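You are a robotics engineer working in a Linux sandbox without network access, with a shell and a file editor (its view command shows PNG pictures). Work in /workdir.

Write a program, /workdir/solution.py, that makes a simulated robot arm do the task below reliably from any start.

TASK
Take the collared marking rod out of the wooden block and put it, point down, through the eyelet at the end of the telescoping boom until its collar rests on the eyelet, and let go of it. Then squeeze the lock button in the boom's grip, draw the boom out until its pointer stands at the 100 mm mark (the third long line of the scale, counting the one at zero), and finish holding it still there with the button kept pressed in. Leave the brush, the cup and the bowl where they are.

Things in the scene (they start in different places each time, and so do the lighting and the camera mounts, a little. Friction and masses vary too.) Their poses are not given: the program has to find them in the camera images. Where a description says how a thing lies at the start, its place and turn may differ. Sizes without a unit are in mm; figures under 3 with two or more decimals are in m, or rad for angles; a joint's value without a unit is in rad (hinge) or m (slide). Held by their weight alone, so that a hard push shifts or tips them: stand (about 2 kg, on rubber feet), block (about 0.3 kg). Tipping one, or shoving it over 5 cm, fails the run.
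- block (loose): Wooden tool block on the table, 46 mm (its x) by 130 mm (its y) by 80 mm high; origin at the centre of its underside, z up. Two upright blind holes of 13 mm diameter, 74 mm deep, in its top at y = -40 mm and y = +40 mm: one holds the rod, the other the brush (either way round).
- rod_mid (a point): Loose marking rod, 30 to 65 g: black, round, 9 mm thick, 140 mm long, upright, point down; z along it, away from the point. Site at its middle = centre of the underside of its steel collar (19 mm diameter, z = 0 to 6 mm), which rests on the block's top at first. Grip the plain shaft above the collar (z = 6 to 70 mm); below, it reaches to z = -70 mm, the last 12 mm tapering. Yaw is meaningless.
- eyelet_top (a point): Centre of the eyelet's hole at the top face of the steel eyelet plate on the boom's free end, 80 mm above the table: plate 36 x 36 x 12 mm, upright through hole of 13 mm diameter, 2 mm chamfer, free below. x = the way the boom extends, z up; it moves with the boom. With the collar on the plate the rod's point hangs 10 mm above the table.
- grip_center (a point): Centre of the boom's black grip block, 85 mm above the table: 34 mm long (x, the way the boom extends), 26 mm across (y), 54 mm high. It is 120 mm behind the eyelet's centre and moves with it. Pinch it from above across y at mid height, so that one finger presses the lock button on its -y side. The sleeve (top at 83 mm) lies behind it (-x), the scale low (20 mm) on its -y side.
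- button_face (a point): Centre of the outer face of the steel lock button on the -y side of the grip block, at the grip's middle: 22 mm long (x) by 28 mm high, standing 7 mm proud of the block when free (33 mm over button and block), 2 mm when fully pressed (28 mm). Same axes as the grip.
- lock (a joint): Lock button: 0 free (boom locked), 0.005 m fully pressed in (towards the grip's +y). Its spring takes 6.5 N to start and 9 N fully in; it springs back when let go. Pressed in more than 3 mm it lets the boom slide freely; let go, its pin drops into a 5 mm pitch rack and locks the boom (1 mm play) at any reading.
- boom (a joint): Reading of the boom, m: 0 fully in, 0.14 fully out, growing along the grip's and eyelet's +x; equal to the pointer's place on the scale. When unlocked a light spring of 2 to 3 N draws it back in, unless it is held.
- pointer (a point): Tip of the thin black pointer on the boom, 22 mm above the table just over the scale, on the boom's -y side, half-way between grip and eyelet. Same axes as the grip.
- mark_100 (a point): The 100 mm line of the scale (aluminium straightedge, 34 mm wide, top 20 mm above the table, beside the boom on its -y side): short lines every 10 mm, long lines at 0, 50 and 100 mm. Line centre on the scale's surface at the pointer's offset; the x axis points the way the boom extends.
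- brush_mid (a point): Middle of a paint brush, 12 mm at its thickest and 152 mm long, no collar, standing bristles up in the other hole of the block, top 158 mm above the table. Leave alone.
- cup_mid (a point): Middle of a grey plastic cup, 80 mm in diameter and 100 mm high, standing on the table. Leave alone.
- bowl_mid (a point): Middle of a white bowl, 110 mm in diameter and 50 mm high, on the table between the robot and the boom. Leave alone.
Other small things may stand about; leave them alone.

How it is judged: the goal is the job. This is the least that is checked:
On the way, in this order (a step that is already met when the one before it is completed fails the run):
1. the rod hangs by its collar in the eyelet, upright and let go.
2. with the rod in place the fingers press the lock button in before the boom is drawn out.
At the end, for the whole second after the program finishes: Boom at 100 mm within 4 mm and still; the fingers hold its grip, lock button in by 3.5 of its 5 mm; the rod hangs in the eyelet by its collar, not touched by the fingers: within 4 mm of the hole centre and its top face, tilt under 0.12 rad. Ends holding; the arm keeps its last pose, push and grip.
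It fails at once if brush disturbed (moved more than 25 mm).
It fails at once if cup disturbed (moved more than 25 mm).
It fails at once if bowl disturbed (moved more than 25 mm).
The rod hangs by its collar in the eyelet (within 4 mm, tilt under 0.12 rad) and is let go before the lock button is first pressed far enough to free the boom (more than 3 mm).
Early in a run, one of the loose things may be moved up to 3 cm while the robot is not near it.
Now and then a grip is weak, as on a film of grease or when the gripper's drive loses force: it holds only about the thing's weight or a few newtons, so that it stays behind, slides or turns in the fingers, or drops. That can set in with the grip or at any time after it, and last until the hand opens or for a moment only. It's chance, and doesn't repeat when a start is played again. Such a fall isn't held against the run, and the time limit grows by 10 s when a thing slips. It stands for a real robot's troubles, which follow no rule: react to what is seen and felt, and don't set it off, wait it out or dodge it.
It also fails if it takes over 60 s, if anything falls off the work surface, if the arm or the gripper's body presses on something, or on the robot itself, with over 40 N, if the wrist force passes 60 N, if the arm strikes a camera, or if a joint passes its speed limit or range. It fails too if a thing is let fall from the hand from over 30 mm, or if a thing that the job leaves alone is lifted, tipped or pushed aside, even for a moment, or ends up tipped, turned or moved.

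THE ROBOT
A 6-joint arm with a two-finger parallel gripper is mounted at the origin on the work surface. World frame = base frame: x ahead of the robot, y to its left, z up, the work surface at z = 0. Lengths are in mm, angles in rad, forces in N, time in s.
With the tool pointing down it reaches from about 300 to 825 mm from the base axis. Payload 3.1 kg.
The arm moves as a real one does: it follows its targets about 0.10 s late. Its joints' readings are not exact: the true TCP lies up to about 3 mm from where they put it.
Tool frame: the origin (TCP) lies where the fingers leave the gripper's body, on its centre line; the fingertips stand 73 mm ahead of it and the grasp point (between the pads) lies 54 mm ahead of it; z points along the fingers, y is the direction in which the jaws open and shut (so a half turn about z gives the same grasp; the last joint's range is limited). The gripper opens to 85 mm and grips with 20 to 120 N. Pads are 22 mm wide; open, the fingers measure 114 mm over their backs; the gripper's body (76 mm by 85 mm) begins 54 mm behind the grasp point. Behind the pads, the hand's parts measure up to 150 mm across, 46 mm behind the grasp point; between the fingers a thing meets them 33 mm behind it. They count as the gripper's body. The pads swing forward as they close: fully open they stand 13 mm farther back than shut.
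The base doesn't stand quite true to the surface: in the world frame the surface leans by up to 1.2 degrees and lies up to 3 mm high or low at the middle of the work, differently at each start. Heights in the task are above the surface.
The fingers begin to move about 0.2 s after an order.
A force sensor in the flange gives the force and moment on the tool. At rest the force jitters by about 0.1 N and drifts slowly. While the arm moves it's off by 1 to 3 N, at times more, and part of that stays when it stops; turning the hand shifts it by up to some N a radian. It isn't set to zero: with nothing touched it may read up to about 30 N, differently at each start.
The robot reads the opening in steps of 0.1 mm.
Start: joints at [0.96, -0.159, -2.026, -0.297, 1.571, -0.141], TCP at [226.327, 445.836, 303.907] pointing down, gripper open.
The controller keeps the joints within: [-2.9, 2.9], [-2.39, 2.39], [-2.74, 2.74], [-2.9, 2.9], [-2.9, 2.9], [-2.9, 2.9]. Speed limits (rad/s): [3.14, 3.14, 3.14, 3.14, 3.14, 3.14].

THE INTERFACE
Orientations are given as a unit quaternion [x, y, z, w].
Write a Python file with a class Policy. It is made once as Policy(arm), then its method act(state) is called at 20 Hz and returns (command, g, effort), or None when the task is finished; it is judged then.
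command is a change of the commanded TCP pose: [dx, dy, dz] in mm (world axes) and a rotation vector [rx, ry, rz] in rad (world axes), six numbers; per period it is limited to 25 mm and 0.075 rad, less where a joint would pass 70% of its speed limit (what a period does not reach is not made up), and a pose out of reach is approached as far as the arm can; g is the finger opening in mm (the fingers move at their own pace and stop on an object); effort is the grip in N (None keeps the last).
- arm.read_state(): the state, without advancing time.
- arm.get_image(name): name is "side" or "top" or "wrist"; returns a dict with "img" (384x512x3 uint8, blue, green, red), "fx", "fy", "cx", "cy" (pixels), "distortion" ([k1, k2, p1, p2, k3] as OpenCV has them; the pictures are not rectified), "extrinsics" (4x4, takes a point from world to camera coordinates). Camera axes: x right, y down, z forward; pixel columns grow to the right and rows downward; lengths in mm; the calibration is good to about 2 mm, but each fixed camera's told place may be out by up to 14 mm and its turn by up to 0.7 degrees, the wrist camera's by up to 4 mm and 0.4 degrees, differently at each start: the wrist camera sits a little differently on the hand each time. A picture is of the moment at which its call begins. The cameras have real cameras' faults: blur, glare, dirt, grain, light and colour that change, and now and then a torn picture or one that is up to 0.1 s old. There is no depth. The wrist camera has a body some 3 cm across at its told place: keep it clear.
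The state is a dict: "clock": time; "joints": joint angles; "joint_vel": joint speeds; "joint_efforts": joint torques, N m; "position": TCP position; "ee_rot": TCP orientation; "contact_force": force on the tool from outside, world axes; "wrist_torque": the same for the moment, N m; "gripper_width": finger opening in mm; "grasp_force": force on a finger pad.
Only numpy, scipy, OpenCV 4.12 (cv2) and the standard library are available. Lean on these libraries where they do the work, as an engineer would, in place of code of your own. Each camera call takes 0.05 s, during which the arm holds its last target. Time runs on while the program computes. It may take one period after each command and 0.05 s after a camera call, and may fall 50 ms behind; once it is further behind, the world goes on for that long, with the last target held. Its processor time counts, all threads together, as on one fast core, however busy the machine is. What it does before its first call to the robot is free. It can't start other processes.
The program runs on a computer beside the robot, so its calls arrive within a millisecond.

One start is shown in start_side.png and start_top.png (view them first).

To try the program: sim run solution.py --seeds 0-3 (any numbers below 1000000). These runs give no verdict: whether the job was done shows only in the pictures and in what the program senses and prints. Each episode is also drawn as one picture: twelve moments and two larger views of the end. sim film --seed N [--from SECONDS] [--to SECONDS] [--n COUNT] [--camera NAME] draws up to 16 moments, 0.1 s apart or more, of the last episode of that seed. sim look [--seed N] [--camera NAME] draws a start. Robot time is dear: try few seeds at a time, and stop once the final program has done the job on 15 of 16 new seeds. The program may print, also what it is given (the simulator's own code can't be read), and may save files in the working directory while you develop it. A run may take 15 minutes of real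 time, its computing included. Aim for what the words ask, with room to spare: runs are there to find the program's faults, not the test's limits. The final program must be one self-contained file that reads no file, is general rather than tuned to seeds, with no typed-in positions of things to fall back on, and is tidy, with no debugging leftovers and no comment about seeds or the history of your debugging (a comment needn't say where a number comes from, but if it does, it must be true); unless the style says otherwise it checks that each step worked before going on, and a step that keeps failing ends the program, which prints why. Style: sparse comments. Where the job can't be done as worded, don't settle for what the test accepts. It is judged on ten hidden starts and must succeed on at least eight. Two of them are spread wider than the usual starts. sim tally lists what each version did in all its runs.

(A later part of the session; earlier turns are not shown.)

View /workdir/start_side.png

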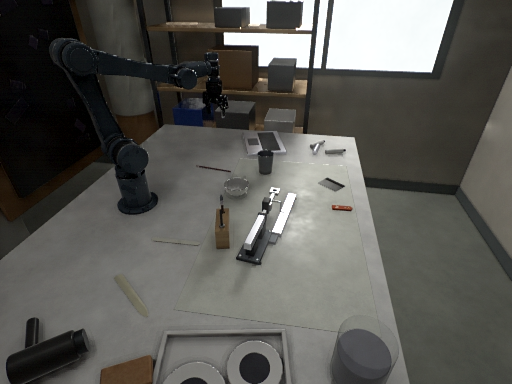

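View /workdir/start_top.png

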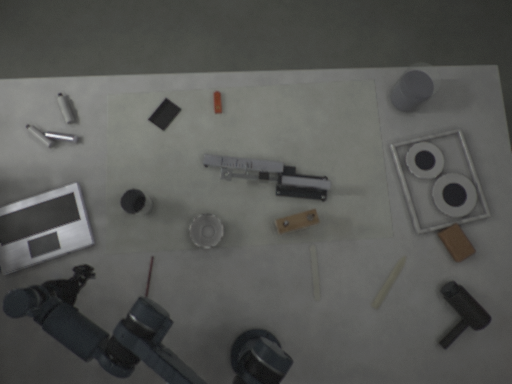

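```bash
cd /workdir; python3 - <<'E'
s=open('solution.py').read()
head=s[:s.index("# ---------------------------------------------------------------- the things")]
head=head.replace('''class Failure(Exception):
    pass
''','''class Failure(Exception):
    """The job cannot go on."""


class Setback(Exception):
    """A step went wrong and may be tried again."""
''').replace("PRESSED_WIDTH = 28.0\n","PRESSED_WIDTH = 28.5    # fingers closer than this hold the lock button in\n")
body='''# ---------------------------------------------------------------- the things

MARKS = [(x, -67.5 if x % 50 == 0 else -53.0) for x in range(0, 141, 10)]
MARK_START = -42.0
ALL_READINGS = np.arange(0.0, 141.0)

BLOCK_FROM_AFAR = [("wood", 60, 1, [(-62, 62, -22, 22)], [(-90, 90, -50, 50)])]
BLOCK_TOP = [("wood", 80, 1, [(-65, 65, -23, 23)], [(-75, 75, -33, 33)])]
STAND_FROM_AFAR = [("light", 15, -1, [(-253, -88, -39, 39), (-146, -107, -61, -39)], [(-275, -60, -80, 60)]),
                   ("light", 83, 0.4, [(-245, -110, -10, 10)], [(-245, -110, -26, 26)])]
SCALE_MARKS = [("strokes", 20, 1, [(x - 1, x + 1, end, MARK_START) for x, end in MARKS], [(-25, 155, -72, -42)])]

BLOCK = rectangle(65, 23, 80, BRIGHT)
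SCALE = np.vstack([part for x, end in MARKS for part in (
    line((x, end + 1.5, 20), (x, MARK_START - 1, 20), STROKE),
    line((x - 0.1, end, 20), (x + 0.1, end, 20), DARK),
    line((x + 0.1, MARK_START, 20), (x - 0.1, MARK_START, 20), DARK))])
EYELET = place(frame([60, 0, 0]), rectangle(18, 18, EYELET_HEIGHT, EITHER))
GRIP = place(frame([-60, 0, 0]), rectangle(16.5, 12.5, 112, DARK))
POINTER = line((0, -59, 22), (0, -54, 22), STROKE, 0.8)
BOOM = np.vstack([EYELET, GRIP, POINTER])
LEFT_PAD = [((11, -43.5, 60), (11, -46.5, 60)), ((-7, -42.5, 60), (8, -42.5, 60)), ((-11, -42.5, 46), (-11, -42.5, 56))]
OPEN_PADS = np.vstack([line(a, b, DARK, 1) for a, b in LEFT_PAD] +
                      [line(np.multiply(b, (1, -1, 1)), np.multiply(a, (1, -1, 1)), DARK, 1) for a, b in LEFT_PAD])


def shaft(z0, z1):
    """Both sides of the rod's shaft, for a rod whose x axis is turned to the camera."""
    return np.vstack([line((0, -4.5, z1), (0, -4.5, z0), DARK), line((0, 4.5, z0), (0, 4.5, z1), DARK)])


NEAR_SIDE = np.linspace(-1.5, 1.5, 13)
HELD_ROD = np.vstack([shaft(-58, -34), arc(4.5, -58, NEAR_SIDE[::2], DARK), arc(9.5, 0, NEAR_SIDE, DARK),
                      arc(9.5, 6, NEAR_SIDE, EITHER)])
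STANDING_ROD = np.vstack([shaft(20, 70), arc(4.5, 70, NEAR_SIDE + np.pi, DARK)])


def rod_outline(view, outline, collar, axis):
    side = unit(np.cross(axis, view.centre - collar))
    T = np.eye(4)
    T[:3] = np.c_[np.cross(side, axis), side, axis, collar]
    return place(T, outline)


class Stand:
    def __init__(self, pose, reading):
        self.pose, self.reading = np.array(pose), reading
        self.frame = frame(pose[:3], *pose[3:])
        self.yaw = pose[3]
        self.up = self.frame[:3, 2]
        self.eyelet = apply(self.frame, [reading + 60, 0, EYELET_HEIGHT])

    def outline(self, boom):
        return place(self.frame, np.vstack([SCALE, boom + np.r_[self.reading, np.zeros(6)]]))


class HeldRod:
    """The rod in the tool frame: where its axis crosses the pads, how far below that its collar is, its tilt."""

    def __init__(self, p):
        self.p = np.array(p, float)
        x, y, self.hang, self.tilt = p
        self.axis = -np.array([np.sin(self.tilt), 0, np.cos(self.tilt)])
        self.collar = GRASP_POINT + [x, y, 0] - self.hang * self.axis

    def outline(self, view):
        return rod_outline(view, HELD_ROD, apply(view.hand, self.collar), view.hand[:3, :3] @ self.axis)


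def find_camera_shift(view):
    """How far the wrist camera sits from its told place, from the open pads."""
    shift, on_edge = fit(view, "grey", lambda d: place(view.hand @ frame(-d), OPEN_PADS), np.zeros(3), [3, 3, 3],
                         (14, 8, 4, 2, 1.5), 0.03)
    LOG("shift", view, place(view.hand @ frame(-shift), OPEN_PADS), on_edge, shift, on_edge.mean())
    if on_edge.mean() < 0.7 or np.abs(shift).max() > 6:
        raise Setback("the finger pads were not made out")
    return shift


def find_stand(view, guess, span, turn, readings, boom=BOOM):
    _, pose = search(view, SCALE_MARKS, guess.pose[:3], span, guess.yaw + np.arange(-turn, turn + 0.01, 0.035), 1)
    lean = guess.pose[4:]
    pose, _ = fit(view, "grey", lambda p: place(frame(p[:3], p[3], *lean), SCALE), pose, [5, 5, 8, 0.05])
    pose = np.r_[pose, lean]
    scores = edge_scores(view, "light", [Stand(pose, r).outline(boom)[len(SCALE):] for r in readings], 0.08)
    p, on_edge = fit(view, "grey", lambda p: Stand(p[:6], p[6]).outline(boom), np.r_[pose, readings[scores.argmax()]],
                     [5, 5, 8, 0.05, 0.005, 0.005, 3], (3, 2, 1.5))
    LOG("stand", view, Stand(p[:6], p[6]).outline(boom), on_edge, p[:3], np.degrees(p[3:6]), p[6], on_edge[:len(SCALE)].mean(), on_edge[len(SCALE):].mean(), np.max(scores[abs(readings-p[6])>3],initial=0)/scores.max())
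    if on_edge[:len(SCALE)].mean() < 0.4 or on_edge[len(SCALE):].mean() < 0.3:
        raise Setback("the scale and the boom were not made out")
    return Stand(p[:6], p[6])


def find_block(view, guess):
    _, pose = search(view, BLOCK_TOP, guess[:3], 70, guess[3] + np.arange(-0.35, 0.36, 0.05), 2)
    pose, on_edge = fit(view, "warmth", lambda p: place(frame(p[:3], p[3]), BLOCK), pose, [5, 5, 8, 0.05], (5, 3, 2), 0.02)
    LOG("block", view, place(frame(pose[:3], pose[3]), BLOCK), on_edge, pose, on_edge.mean())
    if on_edge.mean() < 0.55:
        raise Setback("the block was not made out")
    return pose


def find_collar(view, block, side):
    """How clearly a collar shows on the wood around one of the holes, and the centre of its underside."""
    hole = apply(frame(block[:3], block[3]), [40 * side, 0, 80])
    towards = view.centre - hole
    angles = np.arctan2(towards[1], towards[0]) + np.linspace(-2, 2, 24)
    centres = hole + np.mgrid[-3:3.1:0.5, -3:3.1:0.5, 0:1].reshape(3, -1).T

    def wood(radius):
        return view.sample("wood", view.project(centres[:, None] + arc(radius, 5, angles, DARK)[:, :3])).mean(axis=1)

    scores = np.nan_to_num((wood(12) - wood(8.3)) / np.maximum(wood(12), 0.3))
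    rim = arc(9.5, 4, angles, DARK)
    xy, on_edge = fit(view, "warmth", lambda p: place(frame(np.r_[p, hole[2]]), rim), centres[scores.argmax(), :2],
                [1.5, 1.5], (2.5, 1.5), 0.02)
    LOG("collar", view, place(frame(np.r_[xy, hole[2]]), rim), on_edge, scores.max(), xy - hole[:2], on_edge.mean())
    return scores.max(), np.r_[xy, hole[2]]


def find_held_rod(view, guess, tilts):
    """The rod as it now sits in the fingers, or None."""
    grid = [HeldRod([*guess.p[:2], hang, guess.tilt + tilt]) for hang in np.arange(36, 90, 1.5) for tilt in tilts]
    scores = edge_scores(view, "light", [rod.outline(view) for rod in grid], 0.15)
    p, on_edge = fit(view, "grey", lambda p: HeldRod(p).outline(view), grid[scores.argmax()].p, [0.3, 1, 3, 0.03], (2, 1.5))
    LOG("held", view, HeldRod(p).outline(view), on_edge, p[:3], p[3]*100, scores.max(), on_edge.mean())
    return HeldRod(p) if on_edge.mean() > 0.5 else None


def rod_hangs(view, stand):
    def outline(p):
        return rod_outline(view, STANDING_ROD, stand.eyelet + stand.frame[:3, :2] @ p, stand.up)

    offset, on_edge = fit(view, "grey", outline, [0, 0], [2, 2], (5, 3, 1.5), 0.025)
    LOG("hangs", view, outline(offset), on_edge, offset, on_edge.mean())
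    return on_edge.mean() > 0.5 and np.linalg.norm(offset) < 4.5


# ---------------------------------------------------------------- the job

class Policy:
    def __init__(self, arm):
        self.arm = arm
        self.steps = self.run()
        self.opening = OPEN
        self.camera_shift = np.zeros(3)

    def act(self, state):
        self.state = state
        try:
            return next(self.steps, None)
        except Failure as failure:
            print("Gave up:", failure)
            return None

    def run(self):
        self.take_pose()
        view = self.look()
        self.camera_mount = apply(np.linalg.inv(view.hand), view.centre)
        yield from self.persist(self.survey, "finding the stand")
        yield from self.persist(self.hang_rod, "hanging the rod in the eyelet")
        yield from self.persist(self.draw_boom, "drawing the boom out")
        print(f"Done: the rod hangs in the eyelet and the boom is held at {self.stand.reading:.1f} mm.")

    def persist(self, step, name):
        for self.attempt in range(TRIES):
            try:
                return (yield from step())
            except Setback as setback:
                reason = str(setback)
                print(f"{self.state['clock']:.1f} s, {name}: {reason}")
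        raise Failure(f"{name} failed {TRIES} times; last, {reason}")

    # Motion

    def take_pose(self):
        self.position = np.array(self.state["position"], float)
        self.rotation = Rotation.from_quat(self.state["ee_rot"])

    def command(self, position, rotation=None):
        rotation = self.rotation if rotation is None else rotation
        change = np.r_[position - self.position, (rotation * self.rotation.inv()).as_rotvec()]
        self.position, self.rotation = position, rotation
        yield change, self.opening, GRIP_FORCE

    def wait(self, seconds):
        for _ in range(round(seconds / PERIOD)):
            yield from self.command(self.position)

    def move(self, position, rotation=None, speed=300.0, limit=np.inf):
        """A smooth straight move, which backs off if the force changes by more than limit."""
        start, start_rotation, start_force = self.position, self.rotation, np.array(self.state["contact_force"])
        turn = np.zeros(3) if rotation is None else (rotation * start_rotation.inv()).as_rotvec()
        distance = np.linalg.norm(position - start)
        for s in ramp(max(1.5 * distance / speed, np.sqrt(6 * distance / 900), 1.5 * np.linalg.norm(turn))):
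            yield from self.command(start + s * (position - start), Rotation.from_rotvec(s * turn) * start_rotation)
            if np.linalg.norm(self.state["contact_force"] - start_force) > limit:
                yield from self.command(np.array(self.state["position"]))
                yield from self.move(start, start_rotation)
                raise Setback("the hand met something on its way")

    def settle(self):
        still = 0
        for _ in range(30):
            before = np.array(self.state["position"])
            yield from self.wait(PERIOD)
            still = still + 1 if np.linalg.norm(self.state["position"] - before) < 0.12 else 0
            if still == 3:
                break

    def go_to(self, position, rotation=None, speed=300.0, limit=np.inf):
        """A move through free air that ends at rest."""
        yield from self.move(position, rotation, speed, limit)
        yield from self.settle()
        if np.linalg.norm(self.state["position"] - self.position) > 2:
            self.take_pose()

    def put_camera_at(self, point, rotation):
        yield from self.go_to(point - rotation.apply(self.camera_mount), rotation)

    def rise_to(self, height):
        if self.position[2] < height:
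            yield from self.move(np.r_[self.position[:2], height])

    def set_fingers(self, opening):
        self.opening = opening
        yield from self.wait(0.3)
        for _ in range(20):
            before = self.state["gripper_width"]
            yield from self.wait(0.1)
            if abs(self.state["gripper_width"] - before) < 0.2:
                break

    # Sensing

    def zero_force(self):
        self.tare = np.array(self.state["contact_force"])

    def force(self):
        return self.state["contact_force"] - self.tare

    def give_way(self, axes, slack):
        """The step that eases what exceeds slack of the force along some axes."""
        force = axes @ self.force()
        return np.clip(0.03 * (force - np.clip(force, -slack, slack)), -0.4, 0.4) @ axes

    def look(self, camera="wrist"):
        shots = [self.arm.get_image(camera)]
        hand = hand_frame(self.arm.read_state())
        shots += [self.arm.get_image(camera) for _ in range(2)]
        return View(shots, hand, self.camera_shift * (camera == "wrist"))

    def survey(self):
        if self.attempt:
            yield from self.go_to(*self.home)
        self.home = self.position, self.rotation
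        view = self.look("top")
        _, self.block = search(view, BLOCK_FROM_AFAR, [500, 0, 0], 400, np.radians(np.arange(0, 180, 10)), 5)
        _, pose = search(view, STAND_FROM_AFAR, [550, 0, 0], 350, np.radians(np.arange(-180, 180, 5)), 5)
        rough = Stand(np.r_[pose, 0, 0], 0)
        spot = apply(rough.frame, [30 + 15 * self.attempt, -15, 330])
        yield from self.put_camera_at(spot, pointing_down(rough.yaw, LOOK_PITCH))
        self.camera_shift = self.camera_shift + find_camera_shift(self.look())
        self.stand = find_stand(self.look(), rough, 70, 0.21, ALL_READINGS)

    # The rod

    def hang_rod(self):
        rod = yield from self.pick_from_block()
        yield from self.insert(rod)
        view = yield from self.look_at_boom()
        if not rod_hangs(view, self.stand):
            raise Setback("the rod is not in the eyelet")

    def yaw_over_block(self):
        """Along the block, as near to the boom's direction as the last joint allows."""
        yaw = self.stand.yaw + (self.block[3] - self.stand.yaw + np.pi / 2) % np.pi - np.pi / 2
        bearing = np.arctan2(self.block[1], self.block[0])
        return np.clip(yaw, bearing - 2.2, bearing + 2.2)

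    def pick_from_block(self):
        self.opening = OPEN
        yield from self.rise_to(CLEAR_HEIGHT)
        yield from self.put_camera_at(np.r_[self.block[:2], 340], pointing_down(self.yaw_over_block(), LOOK_PITCH))
        view = self.look()
        self.block = find_block(view, self.block)
        (low, _, other), (high, side, collar) = sorted((score, side, collar) for side in (-1, 1)
                                                       for score, collar in [find_collar(view, self.block, side)])
        if high < 0.45 or high - low < 0.2:
            raise Setback("no collar shows on the block")
        rotation = pointing_down(self.yaw_over_block())
        yield from self.go_to(collar + 165 * UP, rotation)
        view = self.look()
        self.block = find_block(view, self.block)
        score, collar = find_collar(view, self.block, side)
        if score < 0.4:
            raise Setback("the collar does not show from above the rod")

        self.opening = 40.0
        grasp = collar + ROD_GRIP * UP - rotation.apply(GRASP_POINT)
        yield from self.go_to(grasp, speed=150, limit=12)
        yield from self.set_fingers(0.0)
        x, y, z = apply(np.linalg.inv(hand_frame(self.state)), collar) - GRASP_POINT
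        rod = HeldRod([x, 0, z, 0])
        LOG("gripped", None, None, None, x, y, z, self.state["gripper_width"], self.state["grasp_force"])
        if self.holds_rod():
            yield from self.move(grasp + 28 * self.stand.up, speed=100)
            yield from self.wait(0.15)
            seen = find_held_rod(self.look(), rod, [0])
            if self.holds_rod() and (seen is None or seen.hang < rod.hang + 7):
                yield from self.move(grasp + 100 * self.stand.up, speed=200)
                if self.holds_rod():
                    self.brush = other
                    return rod
        yield from self.set_fingers(40.0)
        raise Setback("the rod did not come out of the block")

    def holds_rod(self):
        return 5 < self.state["gripper_width"] < 12

    def hand_over_eyelet(self, rod, offset):
        """The hand's pose with the rod upright and its collar at an offset from the eyelet, in the stand's axes."""
        rotation = Rotation.from_matrix(self.stand.frame[:3, :3]) * pointing_down(0, -rod.tilt)
        return self.stand.eyelet + self.stand.frame[:3, :3] @ offset - rotation.apply(rod.collar), rotation

    def insert(self, rod):
        yield from self.rise_to(self.position[2] + 60)
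        yield from self.go_to(*self.hand_over_eyelet(rod, [0, 45, ROD_HALF + 50]))
        view = self.look()
        if not self.holds_rod():
            raise Setback("the rod fell from the fingers")
        rod = find_held_rod(view, rod, np.arange(-0.1, 0.2, 0.015)) or rod
        self.stand = find_stand(view, self.stand, 40, 0.105, self.stand.reading + np.arange(-2, 3), EYELET)
        yield from self.move(*self.hand_over_eyelet(rod, [0, 0, ROD_HALF + 35]))
        yield from self.go_to(*self.hand_over_eyelet(rod, [0, 0, ROD_HALF + 12]), limit=8)
        gap = yield from self.lower_rod(rod)
        LOG("lowered", None, None, None, gap, self.force(), self.state["gripper_width"], self.state["grasp_force"])
        if gap > 50:
            raise Failure("the rod's point missed the hole")
        yield from self.set_fingers(45.0)
        yield from self.move(self.position + 70 * UP)

    def lower_rod(self, rod):
        """Lowers the rod until it meets something. Returns the collar's height over the eyelet."""
        self.zero_force()
        while True:
            gap = (apply(hand_frame(self.state), rod.collar) - self.stand.eyelet) @ self.stand.up
            if self.force()[2] > 4 or gap < -6:
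                yield from self.command(self.position + (self.state["position"][2] - self.position[2]) * UP)
                return gap
            speed = np.interp(gap, [4, 14, 52, 60], [10, 35, 35, 20])
            yield from self.command(self.position - speed * PERIOD * self.stand.up + self.give_way(np.eye(3)[:2], 2))

    # The boom

    def look_at_boom(self):
        self.opening = 60.0
        yield from self.rise_to(CLEAR_HEIGHT)
        spot = apply(self.stand.frame, [self.stand.reading - 10, 10, 320])
        yield from self.put_camera_at(spot, pointing_down(self.stand.yaw, DRAW_PITCH))
        view = self.look()
        self.stand = find_stand(view, self.stand, 40, 0.105, ALL_READINGS)
        return view

    def draw_boom(self):
        if self.attempt:
            yield from self.set_fingers(60.0)
            view = yield from self.look_at_boom()
            if not rod_hangs(view, self.stand):
                raise Setback("the rod is not in the eyelet")
        yield from self.squeeze_grip()
        for _ in range(5):
            yield from self.slide_boom(TARGET_READING - self.stand.reading)
            self.read_boom()
            if abs(self.stand.reading - TARGET_READING) < 1:
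                reading = self.stand.reading
                yield from self.wait(0.3)
                self.read_boom()
                if abs(self.stand.reading - reading) < 0.5:
                    return
        raise Setback("the boom does not come to rest at the mark")

    def squeeze_grip(self):
        rotation = Rotation.from_matrix(self.stand.frame[:3, :3]) * pointing_down(0, DRAW_PITCH)
        grasp = apply(self.stand.frame, [self.stand.reading - 60, -3, 89]) - rotation.apply(GRASP_POINT)
        yield from self.move(grasp + 50 * UP, rotation)
        self.opening = 50.0
        yield from self.go_to(grasp, speed=150, limit=12)
        self.zero_force()
        # The button sinks in on one side only, so the hand follows it sideways as the fingers close.
        for self.opening in np.arange(38.0, 22.0, -1.0):
            follow = 0.4 if 26 < self.opening <= 31 else 0
            yield from self.command(self.position + follow * self.stand.frame[:3, 1])
            self.trace()
        self.opening = 0.0
        for _ in range(6):
            yield from self.wait(0.05)
            self.trace()
        self.read_boom()

    def trace(self):
        R = self.stand.frame[:3, :3].T
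        LOG("  .", None, None, None, self.opening, self.state["gripper_width"], self.state["grasp_force"], R @ self.force(), R @ (self.state["position"] - self.position))

    def check_button(self):
        if not 25 < self.state["gripper_width"] < PRESSED_WIDTH:
            raise Setback(f"the button is not held in (fingers {self.state['gripper_width']:.1f} mm apart)")

    def read_boom(self):
        view = self.look()
        self.state = self.arm.read_state()
        self.check_button()
        hand_at = apply(np.linalg.inv(self.stand.frame), apply(view.hand, GRASP_POINT))[0] + 60
        self.stand = find_stand(view, self.stand, 10, 0.035, hand_at + np.arange(-22, 12))
        slip = apply(np.linalg.inv(self.stand.frame), apply(view.hand, GRASP_POINT))[0] + 60 - self.stand.reading
        LOG("slip", None, None, None, slip, self.state["gripper_width"], self.state["grasp_force"], self.stand.frame[:3, :3].T @ self.force())
        if abs(slip) > 5:
            raise Setback(f"the grip slid {slip:.0f} mm in the fingers")

    def slide_boom(self, distance):
        along, *across = self.stand.frame[:3, :3].T
        for step in np.diff(distance * ramp(abs(distance) / 35), prepend=0):
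            yield from self.command(self.position + step * along + self.give_way(np.array(across), 4))
            self.trace()
            self.check_button()
            if abs(self.force() @ along) > 14:
                raise Setback("the boom does not slide")
        yield from self.settle()
'''
head=head.replace('''def pointing_down''','''def ramp(seconds):
    """Smooth progress from 0 to 1, one value a period."""
    t = np.linspace(0, 1, int(np.ceil(max(seconds, 0.2) / PERIOD)) + 1)[1:]
    return t * t * (3 - 2 * t)


def pointing_down''').replace("OPEN = 85.0\n","OPEN = 85.0\nGRIP_FORCE = 45.0\nCLEAR_HEIGHT = 250.0    # TCP height at which the fingertips pass over everything\n")
open('solution.py','w').write(head+body)
E
cat > r.sh <<'E'
cat solution.py shim.py > dev.py; sim run dev.py --seeds $1 > out.txt; cat out.txt >> all.txt
E
bash r.sh 2-3; cat out.txt
```

```text
seed 2: ran (40.33 s, 0.78 s of it while the program computed)
  peaks (forces smoothed over 0.04 s; joint_speed as a share of its limit): {'wrist_N': 27.17, 'joint_speed': 0.24}
  printed:
     3.93 shift [ 2.62 -0.65  0.15] 0.89
     4.24 stand [653.27  70.57   2.16] [80.26 -0.53 -0.16] 54.45 0.97 0.85 0.9
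     6.14 block [480.11 -32.33  -2.59   1.3 ] 0.97
     6.14 collar 0.11 [ 3.2  -2.34] 0.33
     6.14 collar 0.87 [-0.07  0.58] 0.96
     7.64 block [479.38 -33.78  -4.65   1.3 ] 0.9
     7.64 collar 0.89 [-0.24 -0.65] 1.0
     9.54 gripped 0.16 -0.31 46.15 7.62 44.45
    10.29 held [ 0.15  0.27 38.59] 0.06 0.1 0.43
    13.56 held [ 0.01 -0.1  35.41] 4.12 0.15 0.78
    13.62 stand [652.28  70.42   0.71] [80.04 -0.72 -0.22] 52.97 0.86 0.65 0.77
    18.07 lowered 7.62 [-3.18 -0.45  9.47] 7.62 45.4
    21.72 stand [653.39  70.56   0.38] [80.26 -0.67 -0.6 ] 54.37 0.96 0.83 0.87
    21.72 hangs [-1.81 -2.04] 0.89
    23.32   . 38.0 50.0 0.0 [-0.11  0.13  0.12] [-0.21 -0.25  0.14]
    23.37   . 37.0 50.0 0.0 [0.3  0.27 0.51] [-0.18 -0.27  0.19]
    23.42   . 36.0 50.0 0.0 [ 0.05  0.37 -0.06] [-0.21 -0.26  0.15]
    23.47   . 35.0 50.0 0.0 [-0.25  0.34  0.03] [-0.2  -0.27  0.18]
    23.52   . 34.0 44.12 0.0 [-0.14  0.3   0.18] [-0.17 -0.27  0.2 ]
    23.57   . 33.0 37.75 0.0 [-0.42  0.1   0.11] [-0.21 -0.25  0.14]
    23.62   . 32.0 36.0 0.0 [-0.06  0.06  0.15] [-0.18 -0.27  0.19]
    23.67   . 31.0 35.0 0.0 [-0.09  0.32  0.12] [-0.2  -0.67  0.18]
    23.72   . 30.0 34.0 0.71 [-0.15 -1.19  0.29] [-0.22 -1.05  0.18]
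    23.77   . 29.0 33.12 3.41 [ 0.46 -4.1   0.8 ] [-0.22 -1.45  0.26]
    23.82   . 28.0 32.12 6.16 [-0.65 -1.16  6.2 ] [-0.16 -1.62  0.28]
    23.87   . 27.0 31.25 10.23 [-3.39  4.78 13.79] [-0.21 -1.75  0.29]
    23.92   . 26.0 30.25 11.58 [-2.42  7.08 16.94] [ 0.56 -1.37  0.21]
    23.97   . 25.0 29.38 13.72 [-2.21 10.38 17.65] [ 0.99 -1.02  0.28]
    24.02   . 24.0 28.38 15.87 [-1.03 13.48 19.54] [ 1.62 -0.69  0.33]
    24.07   . 23.0 27.62 27.52 [-1.62 15.39 21.36] [ 1.46 -0.64  0.41]
    24.12   . 0.0 27.38 43.36 [-1.88 15.56 21.58] [ 1.47 -0.62  0.46]
    24.17   . 0.0 27.38 43.16 [-1.82 15.28 20.78] [ 1.48 -0.62  0.46]
    24.22   . 0.0 27.38 43.11 [-1.61 15.43 20.85] [ 1.47 -0.63  0.47]
    24.27   . 0.0 27.38 43.12 [-1.57 15.4  20.71] [ 1.47 -0.63  0.47]
    24.32   . 0.0 27.38 43.12 [-1.9  15.36 20.78] [ 1.47 -0.63  0.47]
    24.37   . 0.0 27.38 43.12 [-1.81 15.2  20.83] [ 1.47 -0.64  0.47]
    24.52 stand [652.99  70.61   1.92] [79.88 -0.81 -0.49] 57.32 0.88 0.49 0.76
    24.52 slip -0.7 27.38 43.12 [-1.81 15.43 20.87]
    24.57   . 0.0 27.38 43.12 [-1.67 15.38 20.98] [ 1.28 -0.96  0.06]
    24.62   . 0.0 27.38 43.02 [-1.38 11.21 17.64] [ 0.65 -1.22 -0.32]
    24.67   . 0.0 27.25 43.21 [-2.41  7.4  14.62] [-0.54 -1.35 -0.69]
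    24.72   . 0.0 27.25 43.33 [-2.03  5.13 12.36] [-1.93 -1.4  -1.  ]
    24.77   . 0.0 27.25 43.43 [-2.18  5.2  11.97] [-3.49 -1.43 -1.21]
    24.82   . 0.0 27.25 43.43 [-3.22  5.05 12.29] [-5.14 -1.43 -1.45]
    24.87   . 0.0 27.25 43.38 [-3.22  3.36 12.07] [-6.91 -1.43 -1.69]
    24.92   . 0.0 27.25 43.49 [-3.17  4.15 11.67] [-9.03 -1.44 -1.92]
    24.97   . 0.0 27.25 43.44 [-3.18  4.39 11.29] [-11.25  -1.45  -2.15]
    25.02   . 0.0 27.25 43.58 [-4.07  4.02 11.27] [-13.36  -1.43  -2.35]
    25.07   . 0.0 27.25 44.36 [-2.93 -2.89  5.4 ] [-13.99  -1.17  -2.52]
    25.12   . 0.0 27.25 44.52 [-2.53 -9.01 -1.83] [-14.42  -0.96  -2.48]
    25.17   . 0.0 27.25 44.66 [-3.47 -7.59 -3.36] [-14.83  -0.56  -2.44]
    25.22   . 0.0 27.25 44.66 [-2.79 -6.9  -3.59] [-14.54  -0.32  -2.41]
    25.27   . 0.0 27.25 44.64 [-3.02 -6.09 -3.61] [-14.43  -0.25  -2.43]
    25.32   . 0.0 27.25 44.96 [-3.63 -4.43 -3.  ] [-14.23  -0.21  -2.43]
    25.37   . 0.0 27.25 45.17 [-3.37 -3.79 -1.37] [-13.91  -0.21  -2.42]
    25.42   . 0.0 27.25 45.47 [-3.08 -2.07 -0.46] [-13.48  -0.24  -2.42]
    25.47   . 0.0 27.25 45.36 [-3.35 -2.03 -2.2 ] [-12.33  -0.22  -2.38]
    25.52   . 0.0 27.25 45.02 [-3.84 -4.81 -3.96] [-10.78  -0.18  -2.31]
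    25.57   . 0.0 27.25 44.79 [-2.92 -6.58 -5.7 ] [-9.24 -0.1  -2.3 ]
    25.62   . 0.0 27.25 45.06 [-3.16 -5.54 -5.95] [-8.01  0.09 -2.24]
    25.67   . 0.0 27.25 45.17 [-3.36 -5.74 -5.32] [-7.12  0.15 -2.2 ]
    25.72   . 0.0 27.25 45.3 [-3.52 -5.04 -5.3 ] [-6.28  0.2  -2.17]
    25.77   . 0.0 27.25 45.4 [-2.98 -4.9  -4.47] [-5.43  0.24 -2.15]
    26.37 stand [651.87  71.02   2.08] [79.99 -0.8  -0.53] 94.79 0.73 0.55 0.72
    26.37 slip -0.54 27.25 45.13 [-3.3  -6.42 -7.07]
    26.42   . 0.0 27.25 45.12 [-3.14 -6.21 -6.93] [-3.59  0.4  -1.99]
    26.47   . 0.0 27.25 45.4 [-4.16 -4.68 -5.84] [-5.21  0.44 -1.91]
    26.52   . 0.0 27.25 45.68 [-4.13 -3.33 -6.  ] [-5.85  0.43 -1.85]
    26.57   . 0.0 27.25 45.45 [-5.08 -2.85 -6.07] [-4.81  0.44 -1.78]
    27.32 stand [651.7   71.33   1.63] [79.96 -0.97 -0.55] 102.33 0.68 0.59 0.77
    27.32 slip -0.48 27.25 44.87 [ -4.24  -1.72 -11.96]
    27.37   . 0.0 27.25 44.85 [ -3.96  -1.26 -11.91] [ 0.16  0.54 -1.39]
    27.42   . 0.0 27.25 44.85 [ -4.25  -0.9  -12.21] [ 0.96  0.53 -1.14]
    27.47   . 0.0 27.25 44.86 [ -4.53  -0.98 -12.11] [ 1.77  0.52 -0.88]
    27.52   . 0.0 27.25 44.86 [ -4.21  -0.7  -12.35] [ 2.15  0.51 -0.62]
    27.82 stand [651.67  71.48   1.24] [79.89 -1.16 -0.56] 102.67 0.67 0.53 0.8
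    27.82 slip -0.41 27.25 44.91 [ -2.81   1.58 -11.71]
    27.87   . 0.0 27.25 44.95 [ -2.82   1.79 -11.6 ] [ 1.89  0.28 -0.35]
    27.92   . 0.0 27.25 45.02 [ -2.54   1.92 -11.83] [ 2.33  0.13 -0.14]
    27.97   . 0.0 27.25 44.97 [ -1.21   0.38 -13.05] [ 2.46 -0.15  0.1 ]
    28.02   . 0.0 27.25 45.0 [ -1.6   -0.13 -14.71] [ 1.72 -0.56  0.4 ]
    28.47 stand [654.42  80.15   4.57] [80.17 -1.67 -0.49] 87.34 0.6 0.45 0.65
    28.47 slip 1.54 27.12 45.28 [ -2.14  -1.46 -13.46]
    28.52   . 0.0 27.12 45.21 [ -2.26  -2.15 -13.2 ] [-0.79 -0.95  0.57]
    28.57   . 0.0 27.12 45.1 [ -2.38  -1.74 -13.21] [-2.22 -0.94  0.86]
    28.62   . 0.0 27.12 45.04 [ -2.46  -0.88 -13.18] [-4.26 -0.95  1.13]
    28.67   . 0.0 27.12 44.94 [ -3.83  -0.51 -13.64] [-6.46 -0.94  1.44]
    28.72   . 0.0 27.12 45.11 [ -4.65  -2.4  -15.32] [-7.55 -0.69  1.7 ]
    28.77   . 0.0 27.12 45.65 [ -3.24  -1.24 -11.33] [-7.13 -0.28  1.94]
    28.82   . 0.0 27.12 46.22 [-2.85 -2.98 -7.64] [-5.99  0.08  2.05]
    28.87   . 0.0 27.12 46.2 [-2.72 -2.43 -6.57] [-4.25  0.07  2.11]
    29.47 stand [656.21  84.65  -0.88] [80.34 -2.02 -0.55] 98.88 0.61 0.63 0.74
    29.47 slip -0.42 27.12 47.91 [-3.84  5.76  1.12]
    29.5 s, drawing the boom out: the boom does not come to rest at the mark
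    32.92 stand [654.07  85.49   1.18] [80.19 -1.24 -0.33] 95.51 0.96 0.88 0.88
    32.92 hangs [-3.21 -0.06] 0.72
    34.52   . 38.0 50.0 0.0 [-0.14  0.07  0.02] [-0.25 -0.27  0.12]
    34.58   . 37.0 50.0 0.0 [ 0.23  0.26 -0.08] [-0.22 -0.28  0.18]
    34.62   . 36.0 50.0 0.0 [0.28 0.36 0.03] [-0.13 -0.26  0.17]
    34.67   . 35.0 50.0 0.0 [0.04 0.41 0.08] [-0.14 -0.27  0.19]
    34.73   . 34.0 44.12 0.0 [ 0.25 -0.06  0.1 ] [-0.14 -0.27  0.2 ]
    34.77   . 33.0 37.75 0.0 [ 0.12  0.51 -0.24] [-0.14 -0.25  0.15]
    34.83   . 32.0 36.0 0.0 [ 0.15  0.19 -0.15] [-0.14 -0.27  0.2 ]
    34.88   . 31.0 35.0 0.0 [-0.01  0.49  0.15] [-0.14 -0.67  0.19]
    34.92   . 30.0 34.0 0.59 [-0.02 -0.72  0.22] [-0.15 -1.02  0.16]
    34.98   . 29.0 33.12 2.27 [ 1.46 -3.97  0.31] [-0.17 -1.44  0.24]
    35.02   . 28.0 32.25 8.14 [-0.47 -1.77  4.3 ] [-0.09 -1.6   0.27]
    35.08   . 27.0 31.25 8.95 [-2.85  3.72 11.06] [-0.1  -1.72  0.28]
    35.12   . 26.0 30.25 9.71 [-1.41  4.04 10.89] [ 0.49 -1.34  0.22]
    35.17   . 25.0 29.25 12.71 [-2.47  9.48 16.01] [ 0.84 -1.03  0.23]
    35.23   . 24.0 28.38 14.07 [-1.41 10.53 17.66] [ 1.62 -0.64  0.27]
    35.27   . 23.0 27.62 27.83 [-1.29 14.5  19.83] [ 1.64 -0.51  0.35]
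    35.33   . 0.0 27.38 43.66 [-2.09 15.1  20.29] [ 1.53 -0.49  0.41]
    35.38   . 0.0 27.38 43.43 [-2.2  14.46 19.39] [ 1.54 -0.49  0.42]
    35.42   . 0.0 27.38 43.38 [-2.24 14.54 19.27] [ 1.54 -0.49  0.42]
    35.48   . 0.0 27.38 43.39 [-2.11 14.67 19.36] [ 1.53 -0.5   0.43]
    35.52   . 0.0 27.38 43.4 [-2.02 14.7  19.38] [ 1.54 -0.5   0.43]
    35.58   . 0.0 27.38 43.39 [-2.41 14.59 19.32] [ 1.54 -0.49  0.42]
    35.73 stand [654.09  85.42   1.16] [80.13 -1.33 -0.19] 97.95 0.64 0.53 0.73
    35.73 slip -0.1 27.38 43.39 [-2.32 14.53 19.18]
    35.77   . 0.0 27.38 43.39 [-2.23 14.31 19.45] [ 1.21 -0.81  0.02]
    35.83   . 0.0 27.38 43.07 [-1.57 12.22 16.64] [ 0.5  -1.09 -0.35]
    35.88   . 0.0 27.38 43.21 [-1.5   9.23 14.26] [-0.41 -1.26 -0.72]
    35.92   . 0.0 27.38 43.34 [-2.09  6.89 12.08] [-0.91 -1.36 -1.01]
    36.33 stand [654.05  85.39   1.21] [80.15 -1.33 -0.24] 97.32 0.67 0.51 0.72
    36.33 slip -0.08 27.38 43.51 [-1.5   5.43 10.46]
    36.38   . 0.0 27.38 43.51 [-1.56  5.37 10.47] [-1.5  -1.35 -1.18]
    36.42   . 0.0 27.38 43.51 [-1.6   5.4  10.43] [-2.41 -1.39 -1.37]
    36.48   . 0.0 27.38 43.53 [-2.43  5.28 11.  ] [-3.29 -1.42 -1.56]
    36.52   . 0.0 27.38 43.46 [-2.59  4.3  10.63] [-3.54 -1.42 -1.76]
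    36.88 stand [654.2   85.29   0.92] [80.23 -1.36 -0.34] 97.69 0.67 0.46 0.72
    36.88 slip -0.1 27.25 43.5 [-2.19  3.75 10.24]
    36.93   . 0.0 27.25 43.5 [-2.07  3.61 10.32] [-3.81 -1.39 -1.96]
    36.98   . 0.0 27.25 43.5 [-2.19  3.52 10.35] [-4.6  -1.39 -2.14]
    37.03   . 0.0 27.25 43.5 [-2.29  3.53 10.43] [-5.4  -1.39 -2.33]
    37.08   . 0.0 27.25 43.46 [-2.06  3.36 10.13] [-5.77 -1.39 -2.52]
    37.38 stand [654.21  85.32   0.89] [80.21 -1.37 -0.34] 97.67 0.66 0.47 0.72
    37.38 slip -0.11 27.25 43.48 [-1.82  3.39 10.06]
    37.43   . 0.0 27.25 43.48 [-2.06  3.46 10.07] [-6.13 -1.4  -2.7 ]
    37.48   . 0.0 27.25 43.48 [-2.06  3.15 10.14] [-6.94 -1.4  -2.88]
    37.53   . 0.0 27.25 43.5 [-2.4   3.45 10.27] [-7.74 -1.4  -3.07]
    37.58   . 0.0 27.25 43.51 [-2.33  3.17 10.38] [-8.11 -1.41 -3.26]
    37.93 stand [654.32  85.32   0.58] [80.26 -1.49 -0.35] 97.83 0.62 0.49 0.73
    37.93 slip -0.11 27.25 43.55 [-2.53  2.87 10.42]
    37.98   . 0.0 27.25 43.55 [-2.56  3.03 10.73] [-8.45 -1.4  -3.43]
    38.03   . 0.0 27.25 43.57 [-2.86  3.14 10.49] [-9.19 -1.4  -3.63]
    38.08   . 0.0 27.25 43.49 [-3.09  1.86 10.32] [-9.77 -1.36 -3.82]
    38.13   . 0.0 27.25 43.6 [-2.88  1.59  8.21] [-9.67 -1.35 -3.98]
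    38.53 stand [654.62  85.35  -0.3 ] [80.34 -1.74 -0.47] 99.11 0.68 0.57 0.73
    38.53 slip -0.06 27.25 43.74 [-3.15  0.92  6.29]
    39.03 stand [654.96  85.22  -0.9 ] [80.53 -1.98 -0.59] 99.59 0.68 0.63 0.72
    39.03 slip -0.05 27.25 43.74 [-3.    0.94  6.42]
    Done: the rod hangs in the eyelet and the boom is held at 99.6 mm.
    END 38.8 2_15
seed 3: ran (32.92 s, 0.68 s of it while the program computed)
  peaks (forces smoothed over 0.04 s; joint_speed as a share of its limit): {'wrist_N': 17.74, 'joint_speed': 0.28}
  printed:
     4.60 shift [-0.76 -0.26  2.16] 0.89
     4.88 stand [655.46 -67.4    0.35] [96.44  0.02 -1.03] 34.54 0.98 0.89 0.83
     6.78 block [ 467.41 -175.67   -6.86    1.37] 1.0
     6.78 collar 0.18 [ 3.1 -2.8] 0.42
     6.78 collar 0.84 [0.06 0.7 ] 1.0
     8.18 block [ 467.09 -177.11   -8.05    1.37] 0.97
     8.18 collar 0.81 [-0.43 -0.25] 0.71
     9.97 gripped 0.62 -0.27 46.23 7.62 44.64
    10.72 held [ 0.68  0.35 40.89] -3.19 0.13 0.37
    13.95 held [ 0.55 -0.01 42.75] 1.36 0.14 0.86
    14.01 stand [655.26 -67.74   0.91] [96.55 -0.13 -0.96] 33.25 0.88 0.73 0.88
    19.21 lowered -1.11 [-2.56  0.53  7.  ] 7.62 45.13
    22.92 stand [655.83 -67.2   -0.28] [96.42 -0.08 -1.24] 34.48 0.93 0.89 0.79
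    22.92 hangs [-1.44 -0.45] 0.96
    24.72   . 38.0 50.0 0.0 [0.19 0.02 0.02] [ 0.06 -0.05  0.07]
    24.77   . 37.0 50.0 0.0 [-0.03  0.17 -0.18] [ 0.04 -0.02  0.01]
    24.82   . 36.0 50.0 0.0 [ 0.02  0.31 -0.03] [ 0.01 -0.02  0.02]
    24.87   . 35.0 50.0 0.0 [ 0.34  0.25 -0.19] [ 0.07 -0.05  0.05]
    24.92   . 34.0 44.12 0.0 [ 0.1   0.36 -0.23] [ 0.01 -0.01  0.01]
    24.97   . 33.0 37.75 0.0 [ 0.27  0.2  -0.31] [ 0.05 -0.02  0.02]
    25.02   . 32.0 36.0 0.0 [ 0.65  0.45 -0.19] [ 0.05 -0.03  0.04]
    25.07   . 31.0 35.0 1.7 [-0.49 -3.31 -1.16] [ 0.06 -0.53  0.12]
    25.12   . 30.0 34.12 2.37 [-0.46 -4.6  -1.37] [ 0.09 -1.03  0.25]
    25.17   . 29.0 33.12 3.77 [-1.08 -5.16 -0.08] [ 0.12 -1.44  0.34]
    25.22   . 28.0 32.12 4.09 [-1.87 -6.19  1.99] [ 0.07 -1.77  0.3 ]
    25.27   . 27.0 31.12 5.77 [-1.67 -3.21  6.24] [-0.02 -1.97  0.29]
    25.32   . 26.0 30.25 8.98 [-1.37  1.24 13.25] [-0.26 -1.66  0.26]
    25.37   . 25.0 29.25 9.64 [-2.11  1.29 14.41] [-1.11 -1.26  0.38]
    25.42   . 24.0 28.25 10.98 [-0.78  3.32 15.06] [-2.78 -0.75  0.44]
    25.47   . 23.0 27.62 26.15 [-1.66 -1.27 13.82] [-4.99 -0.26  0.5 ]
    25.52   . 0.0 27.25 44.51 [-3.65 -4.48  7.81] [-6.82  0.08  0.58]
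    25.57   . 0.0 27.25 44.65 [-2.12 -3.32  8.48] [-6.32 -0.03  0.6 ]
    25.62   . 0.0 27.25 45.15 [-2.84 -1.44  9.91] [-5.75 -0.15  0.61]
    25.67   . 0.0 27.25 44.93 [-2.19 -1.   10.75] [-5.72 -0.14  0.59]
    25.72   . 0.0 27.25 44.92 [-2.68 -1.15 10.82] [-5.76 -0.14  0.59]
    25.77   . 0.0 27.25 44.9 [-2.43 -1.29 10.76] [-5.77 -0.13  0.58]
    25.92 stand [655.81 -67.37   0.82] [96.28 -0.22 -1.32] 29.58 0.89 0.42 0.78
    25.92 slip -2.87 27.25 44.91 [-2.23 -1.01 10.81]
    25.97   . 0.0 27.25 44.91 [-2.42 -1.25 10.62] [-5.89 -0.15  0.4 ]
    26.02   . 0.0 27.25 44.91 [-2.52 -0.88 10.61] [-6.25 -0.15  0.21]
    26.07   . 0.0 27.25 44.91 [-2.34 -1.03 10.59] [-6.84 -0.15 -0.  ]
    26.12   . 0.0 27.25 45.03 [-2.96 -3.14  9.98] [-7.63 -0.07 -0.21]
    26.17   . 0.0 27.25 44.84 [-2.8  -5.59  8.41] [-8.45  0.07 -0.41]
    26.22   . 0.0 27.25 44.81 [-2.75 -6.29  6.6 ] [-9.31  0.24 -0.54]
    26.27   . 0.0 27.25 44.85 [-2.98 -6.93  5.85] [-10.24   0.41  -0.6 ]
    26.32   . 0.0 27.25 44.78 [-3.23 -7.31  5.83] [-10.84   0.53  -0.68]
    26.37   . 0.0 27.25 44.68 [-3.2  -6.99  5.85] [-11.21   0.6   -0.74]
    26.42   . 0.0 27.25 44.64 [-3.36 -7.3   5.79] [-11.55   0.65  -0.79]
    26.47   . 0.0 27.25 44.65 [-2.64 -6.69  6.41] [-11.92   0.72  -0.84]
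    26.52   . 0.0 27.25 44.64 [-2.94 -6.07  5.76] [-12.24   0.75  -0.9 ]
    26.57   . 0.0 27.25 44.66 [-3.19 -5.76  6.52] [-12.52   0.77  -0.95]
    26.62   . 0.0 27.25 44.7 [-3.25 -6.48  6.67] [-12.78   0.78  -1.02]
    26.67   . 0.0 27.25 44.76 [-3.45 -6.04  6.29] [-13.     0.83  -1.1 ]
    26.72   . 0.0 27.25 44.83 [-3.93 -5.31  6.08] [-13.19   0.86  -1.16]
    26.77   . 0.0 27.25 44.9 [-3.77 -5.22  5.96] [-13.36   0.87  -1.22]
    26.82   . 0.0 27.25 44.95 [-3.93 -5.16  5.82] [-13.52   0.89  -1.27]
    26.87   . 0.0 27.25 44.97 [-3.7  -5.15  6.33] [-13.69   0.91  -1.33]
    26.92   . 0.0 27.25 44.98 [-3.42 -5.37  5.78] [-13.88   0.94  -1.39]
    26.97   . 0.0 27.25 44.98 [-3.   -5.59  5.49] [-14.11   0.99  -1.44]
    27.02   . 0.0 27.25 44.99 [-3.24 -4.87  5.41] [-14.32   1.05  -1.48]
    27.07   . 0.0 27.25 45.08 [-4.23 -5.1   5.35] [-14.43   1.05  -1.51]
    27.12   . 0.0 27.25 45.13 [-3.08 -4.57  5.79] [-14.35   1.07  -1.57]
    27.17   . 0.0 27.25 45.26 [-4.35 -4.17  5.43] [-14.34   1.07  -1.61]
    27.22   . 0.0 27.25 45.36 [-3.59 -3.98  5.24] [-14.31   1.06  -1.66]
    27.27   . 0.0 27.25 45.45 [-3.74 -2.88  5.73] [-14.23   1.05  -1.69]
    27.32   . 0.0 27.25 45.52 [-3.66 -3.07  5.65] [-14.12   1.05  -1.75]
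    27.37   . 0.0 27.25 45.58 [-3.79 -3.83  5.77] [-13.99   1.05  -1.79]
    27.42   . 0.0 27.25 45.63 [-3.47 -3.39  5.16] [-13.82   1.05  -1.84]
    27.47   . 0.0 27.25 45.69 [-2.98 -3.55  4.67] [-13.63   1.05  -1.87]
    27.52   . 0.0 27.25 45.74 [-3.28 -2.73  4.5 ] [-13.4    1.05  -1.89]
    27.57   . 0.0 27.25 45.8 [-3.26 -3.31  4.22] [-13.16   1.04  -1.9 ]
    27.62   . 0.0 27.25 45.86 [-4.3  -3.87  4.95] [-12.9    1.04  -1.91]
    27.67   . 0.0 27.25 45.91 [-4.37 -2.82  5.35] [-12.61   1.04  -1.94]
    27.72   . 0.0 27.25 45.94 [-4.4  -3.21  5.65] [-12.29   1.05  -2.  ]
    27.77   . 0.0 27.25 45.97 [-4.18 -2.47  5.13] [-11.95   1.04  -2.03]
    27.82   . 0.0 27.25 45.98 [-4.28 -2.48  5.46] [-11.58   1.04  -2.07]
    27.87   . 0.0 27.25 46.0 [-4.65 -2.91  5.3 ] [-11.18   1.04  -2.1 ]
    27.92   . 0.0 27.25 46.0 [-4.04 -3.06  5.35] [-10.76   1.04  -2.15]
    27.97   . 0.0 27.25 46.0 [-4.35 -3.35  5.31] [-10.31   1.04  -2.18]
    28.93 stand [655.04 -67.07   0.83] [95.95 -0.28 -1.61] 99.85 0.7 0.47 0.66
    28.93 slip -2.81 27.25 46.74 [-3.2  -4.74  0.55]
    29.38 stand [655.26 -67.05   0.08] [96.02 -0.6  -1.67] 102.48 0.7 0.5 0.79
    29.38 slip -2.73 27.25 46.94 [-3.29 -4.51 -2.48]
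    29.43   . 0.0 27.25 46.96 [-2.98 -4.43 -2.42] [-2.79  0.77 -2.05]
    29.48   . 0.0 27.25 46.96 [-3.   -4.48 -2.32] [-1.93  0.77 -2.05]
    29.52   . 0.0 27.25 46.95 [-2.9  -4.8  -2.58] [-1.08  0.8  -2.05]
    29.57   . 0.0 27.25 46.95 [-2.99 -4.42 -2.19] [-0.69  0.82 -2.04]
    29.88 stand [655.28 -67.02  -0.02] [96.04 -0.65 -1.68] 102.74 0.74 0.53 0.67
    29.88 slip -2.72 27.25 46.95 [-2.93 -4.75 -2.2 ]
    29.93   . 0.0 27.25 46.95 [-3.22 -4.82 -2.23] [-0.26  0.84 -2.04]
    29.98   . 0.0 27.25 46.95 [-2.89 -4.58 -2.16] [ 0.67  0.87 -2.04]
    30.02   . 0.0 27.25 46.95 [-3.05 -4.73 -2.04] [ 1.62  0.89 -2.05]
    30.07   . 0.0 27.25 46.9 [-2.23 -7.26 -2.6 ] [ 2.03  0.97 -2.09]
    30.48 stand [655.03 -67.01   0.05] [96.05 -0.6  -1.69] 102.08 0.69 0.53 0.67
    30.48 slip -2.71 27.25 47.08 [-2.72 -7.19 -1.74]
    30.52   . 0.0 27.25 47.08 [-2.58 -7.24 -1.74] [ 1.78  1.24 -2.1 ]
    30.57   . 0.0 27.25 47.07 [-2.62 -6.97 -1.6 ] [ 2.5   1.35 -2.11]
    30.62   . 0.0 27.25 47.14 [-2.13 -7.28 -1.13] [ 3.15  1.47 -2.11]
    30.68   . 0.0 27.25 47.1 [-2.13 -6.97 -1.41] [ 3.08  1.66 -2.11]
    31.12 stand [654.59 -66.98   0.36] [96.05 -0.49 -1.67] 100.09 0.7 0.52 0.67
    31.12 slip -2.72 27.25 47.21 [-1.8  -6.65 -2.34]
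    31.57 stand [654.59 -66.99   0.44] [96.05 -0.45 -1.67] 100.05 0.71 0.52 0.67
    31.57 slip -2.75 27.25 47.21 [-1.82 -6.91 -2.21]
    Done: the rod hangs in the eyelet and the boom is held at 100.0 mm.
    END 31.4 25_3
seed 2 drawn, picture: /workdir/pics/film_11_2.png
seed 3 drawn, picture: /workdir/pics/film_11_3.png
2 run
```

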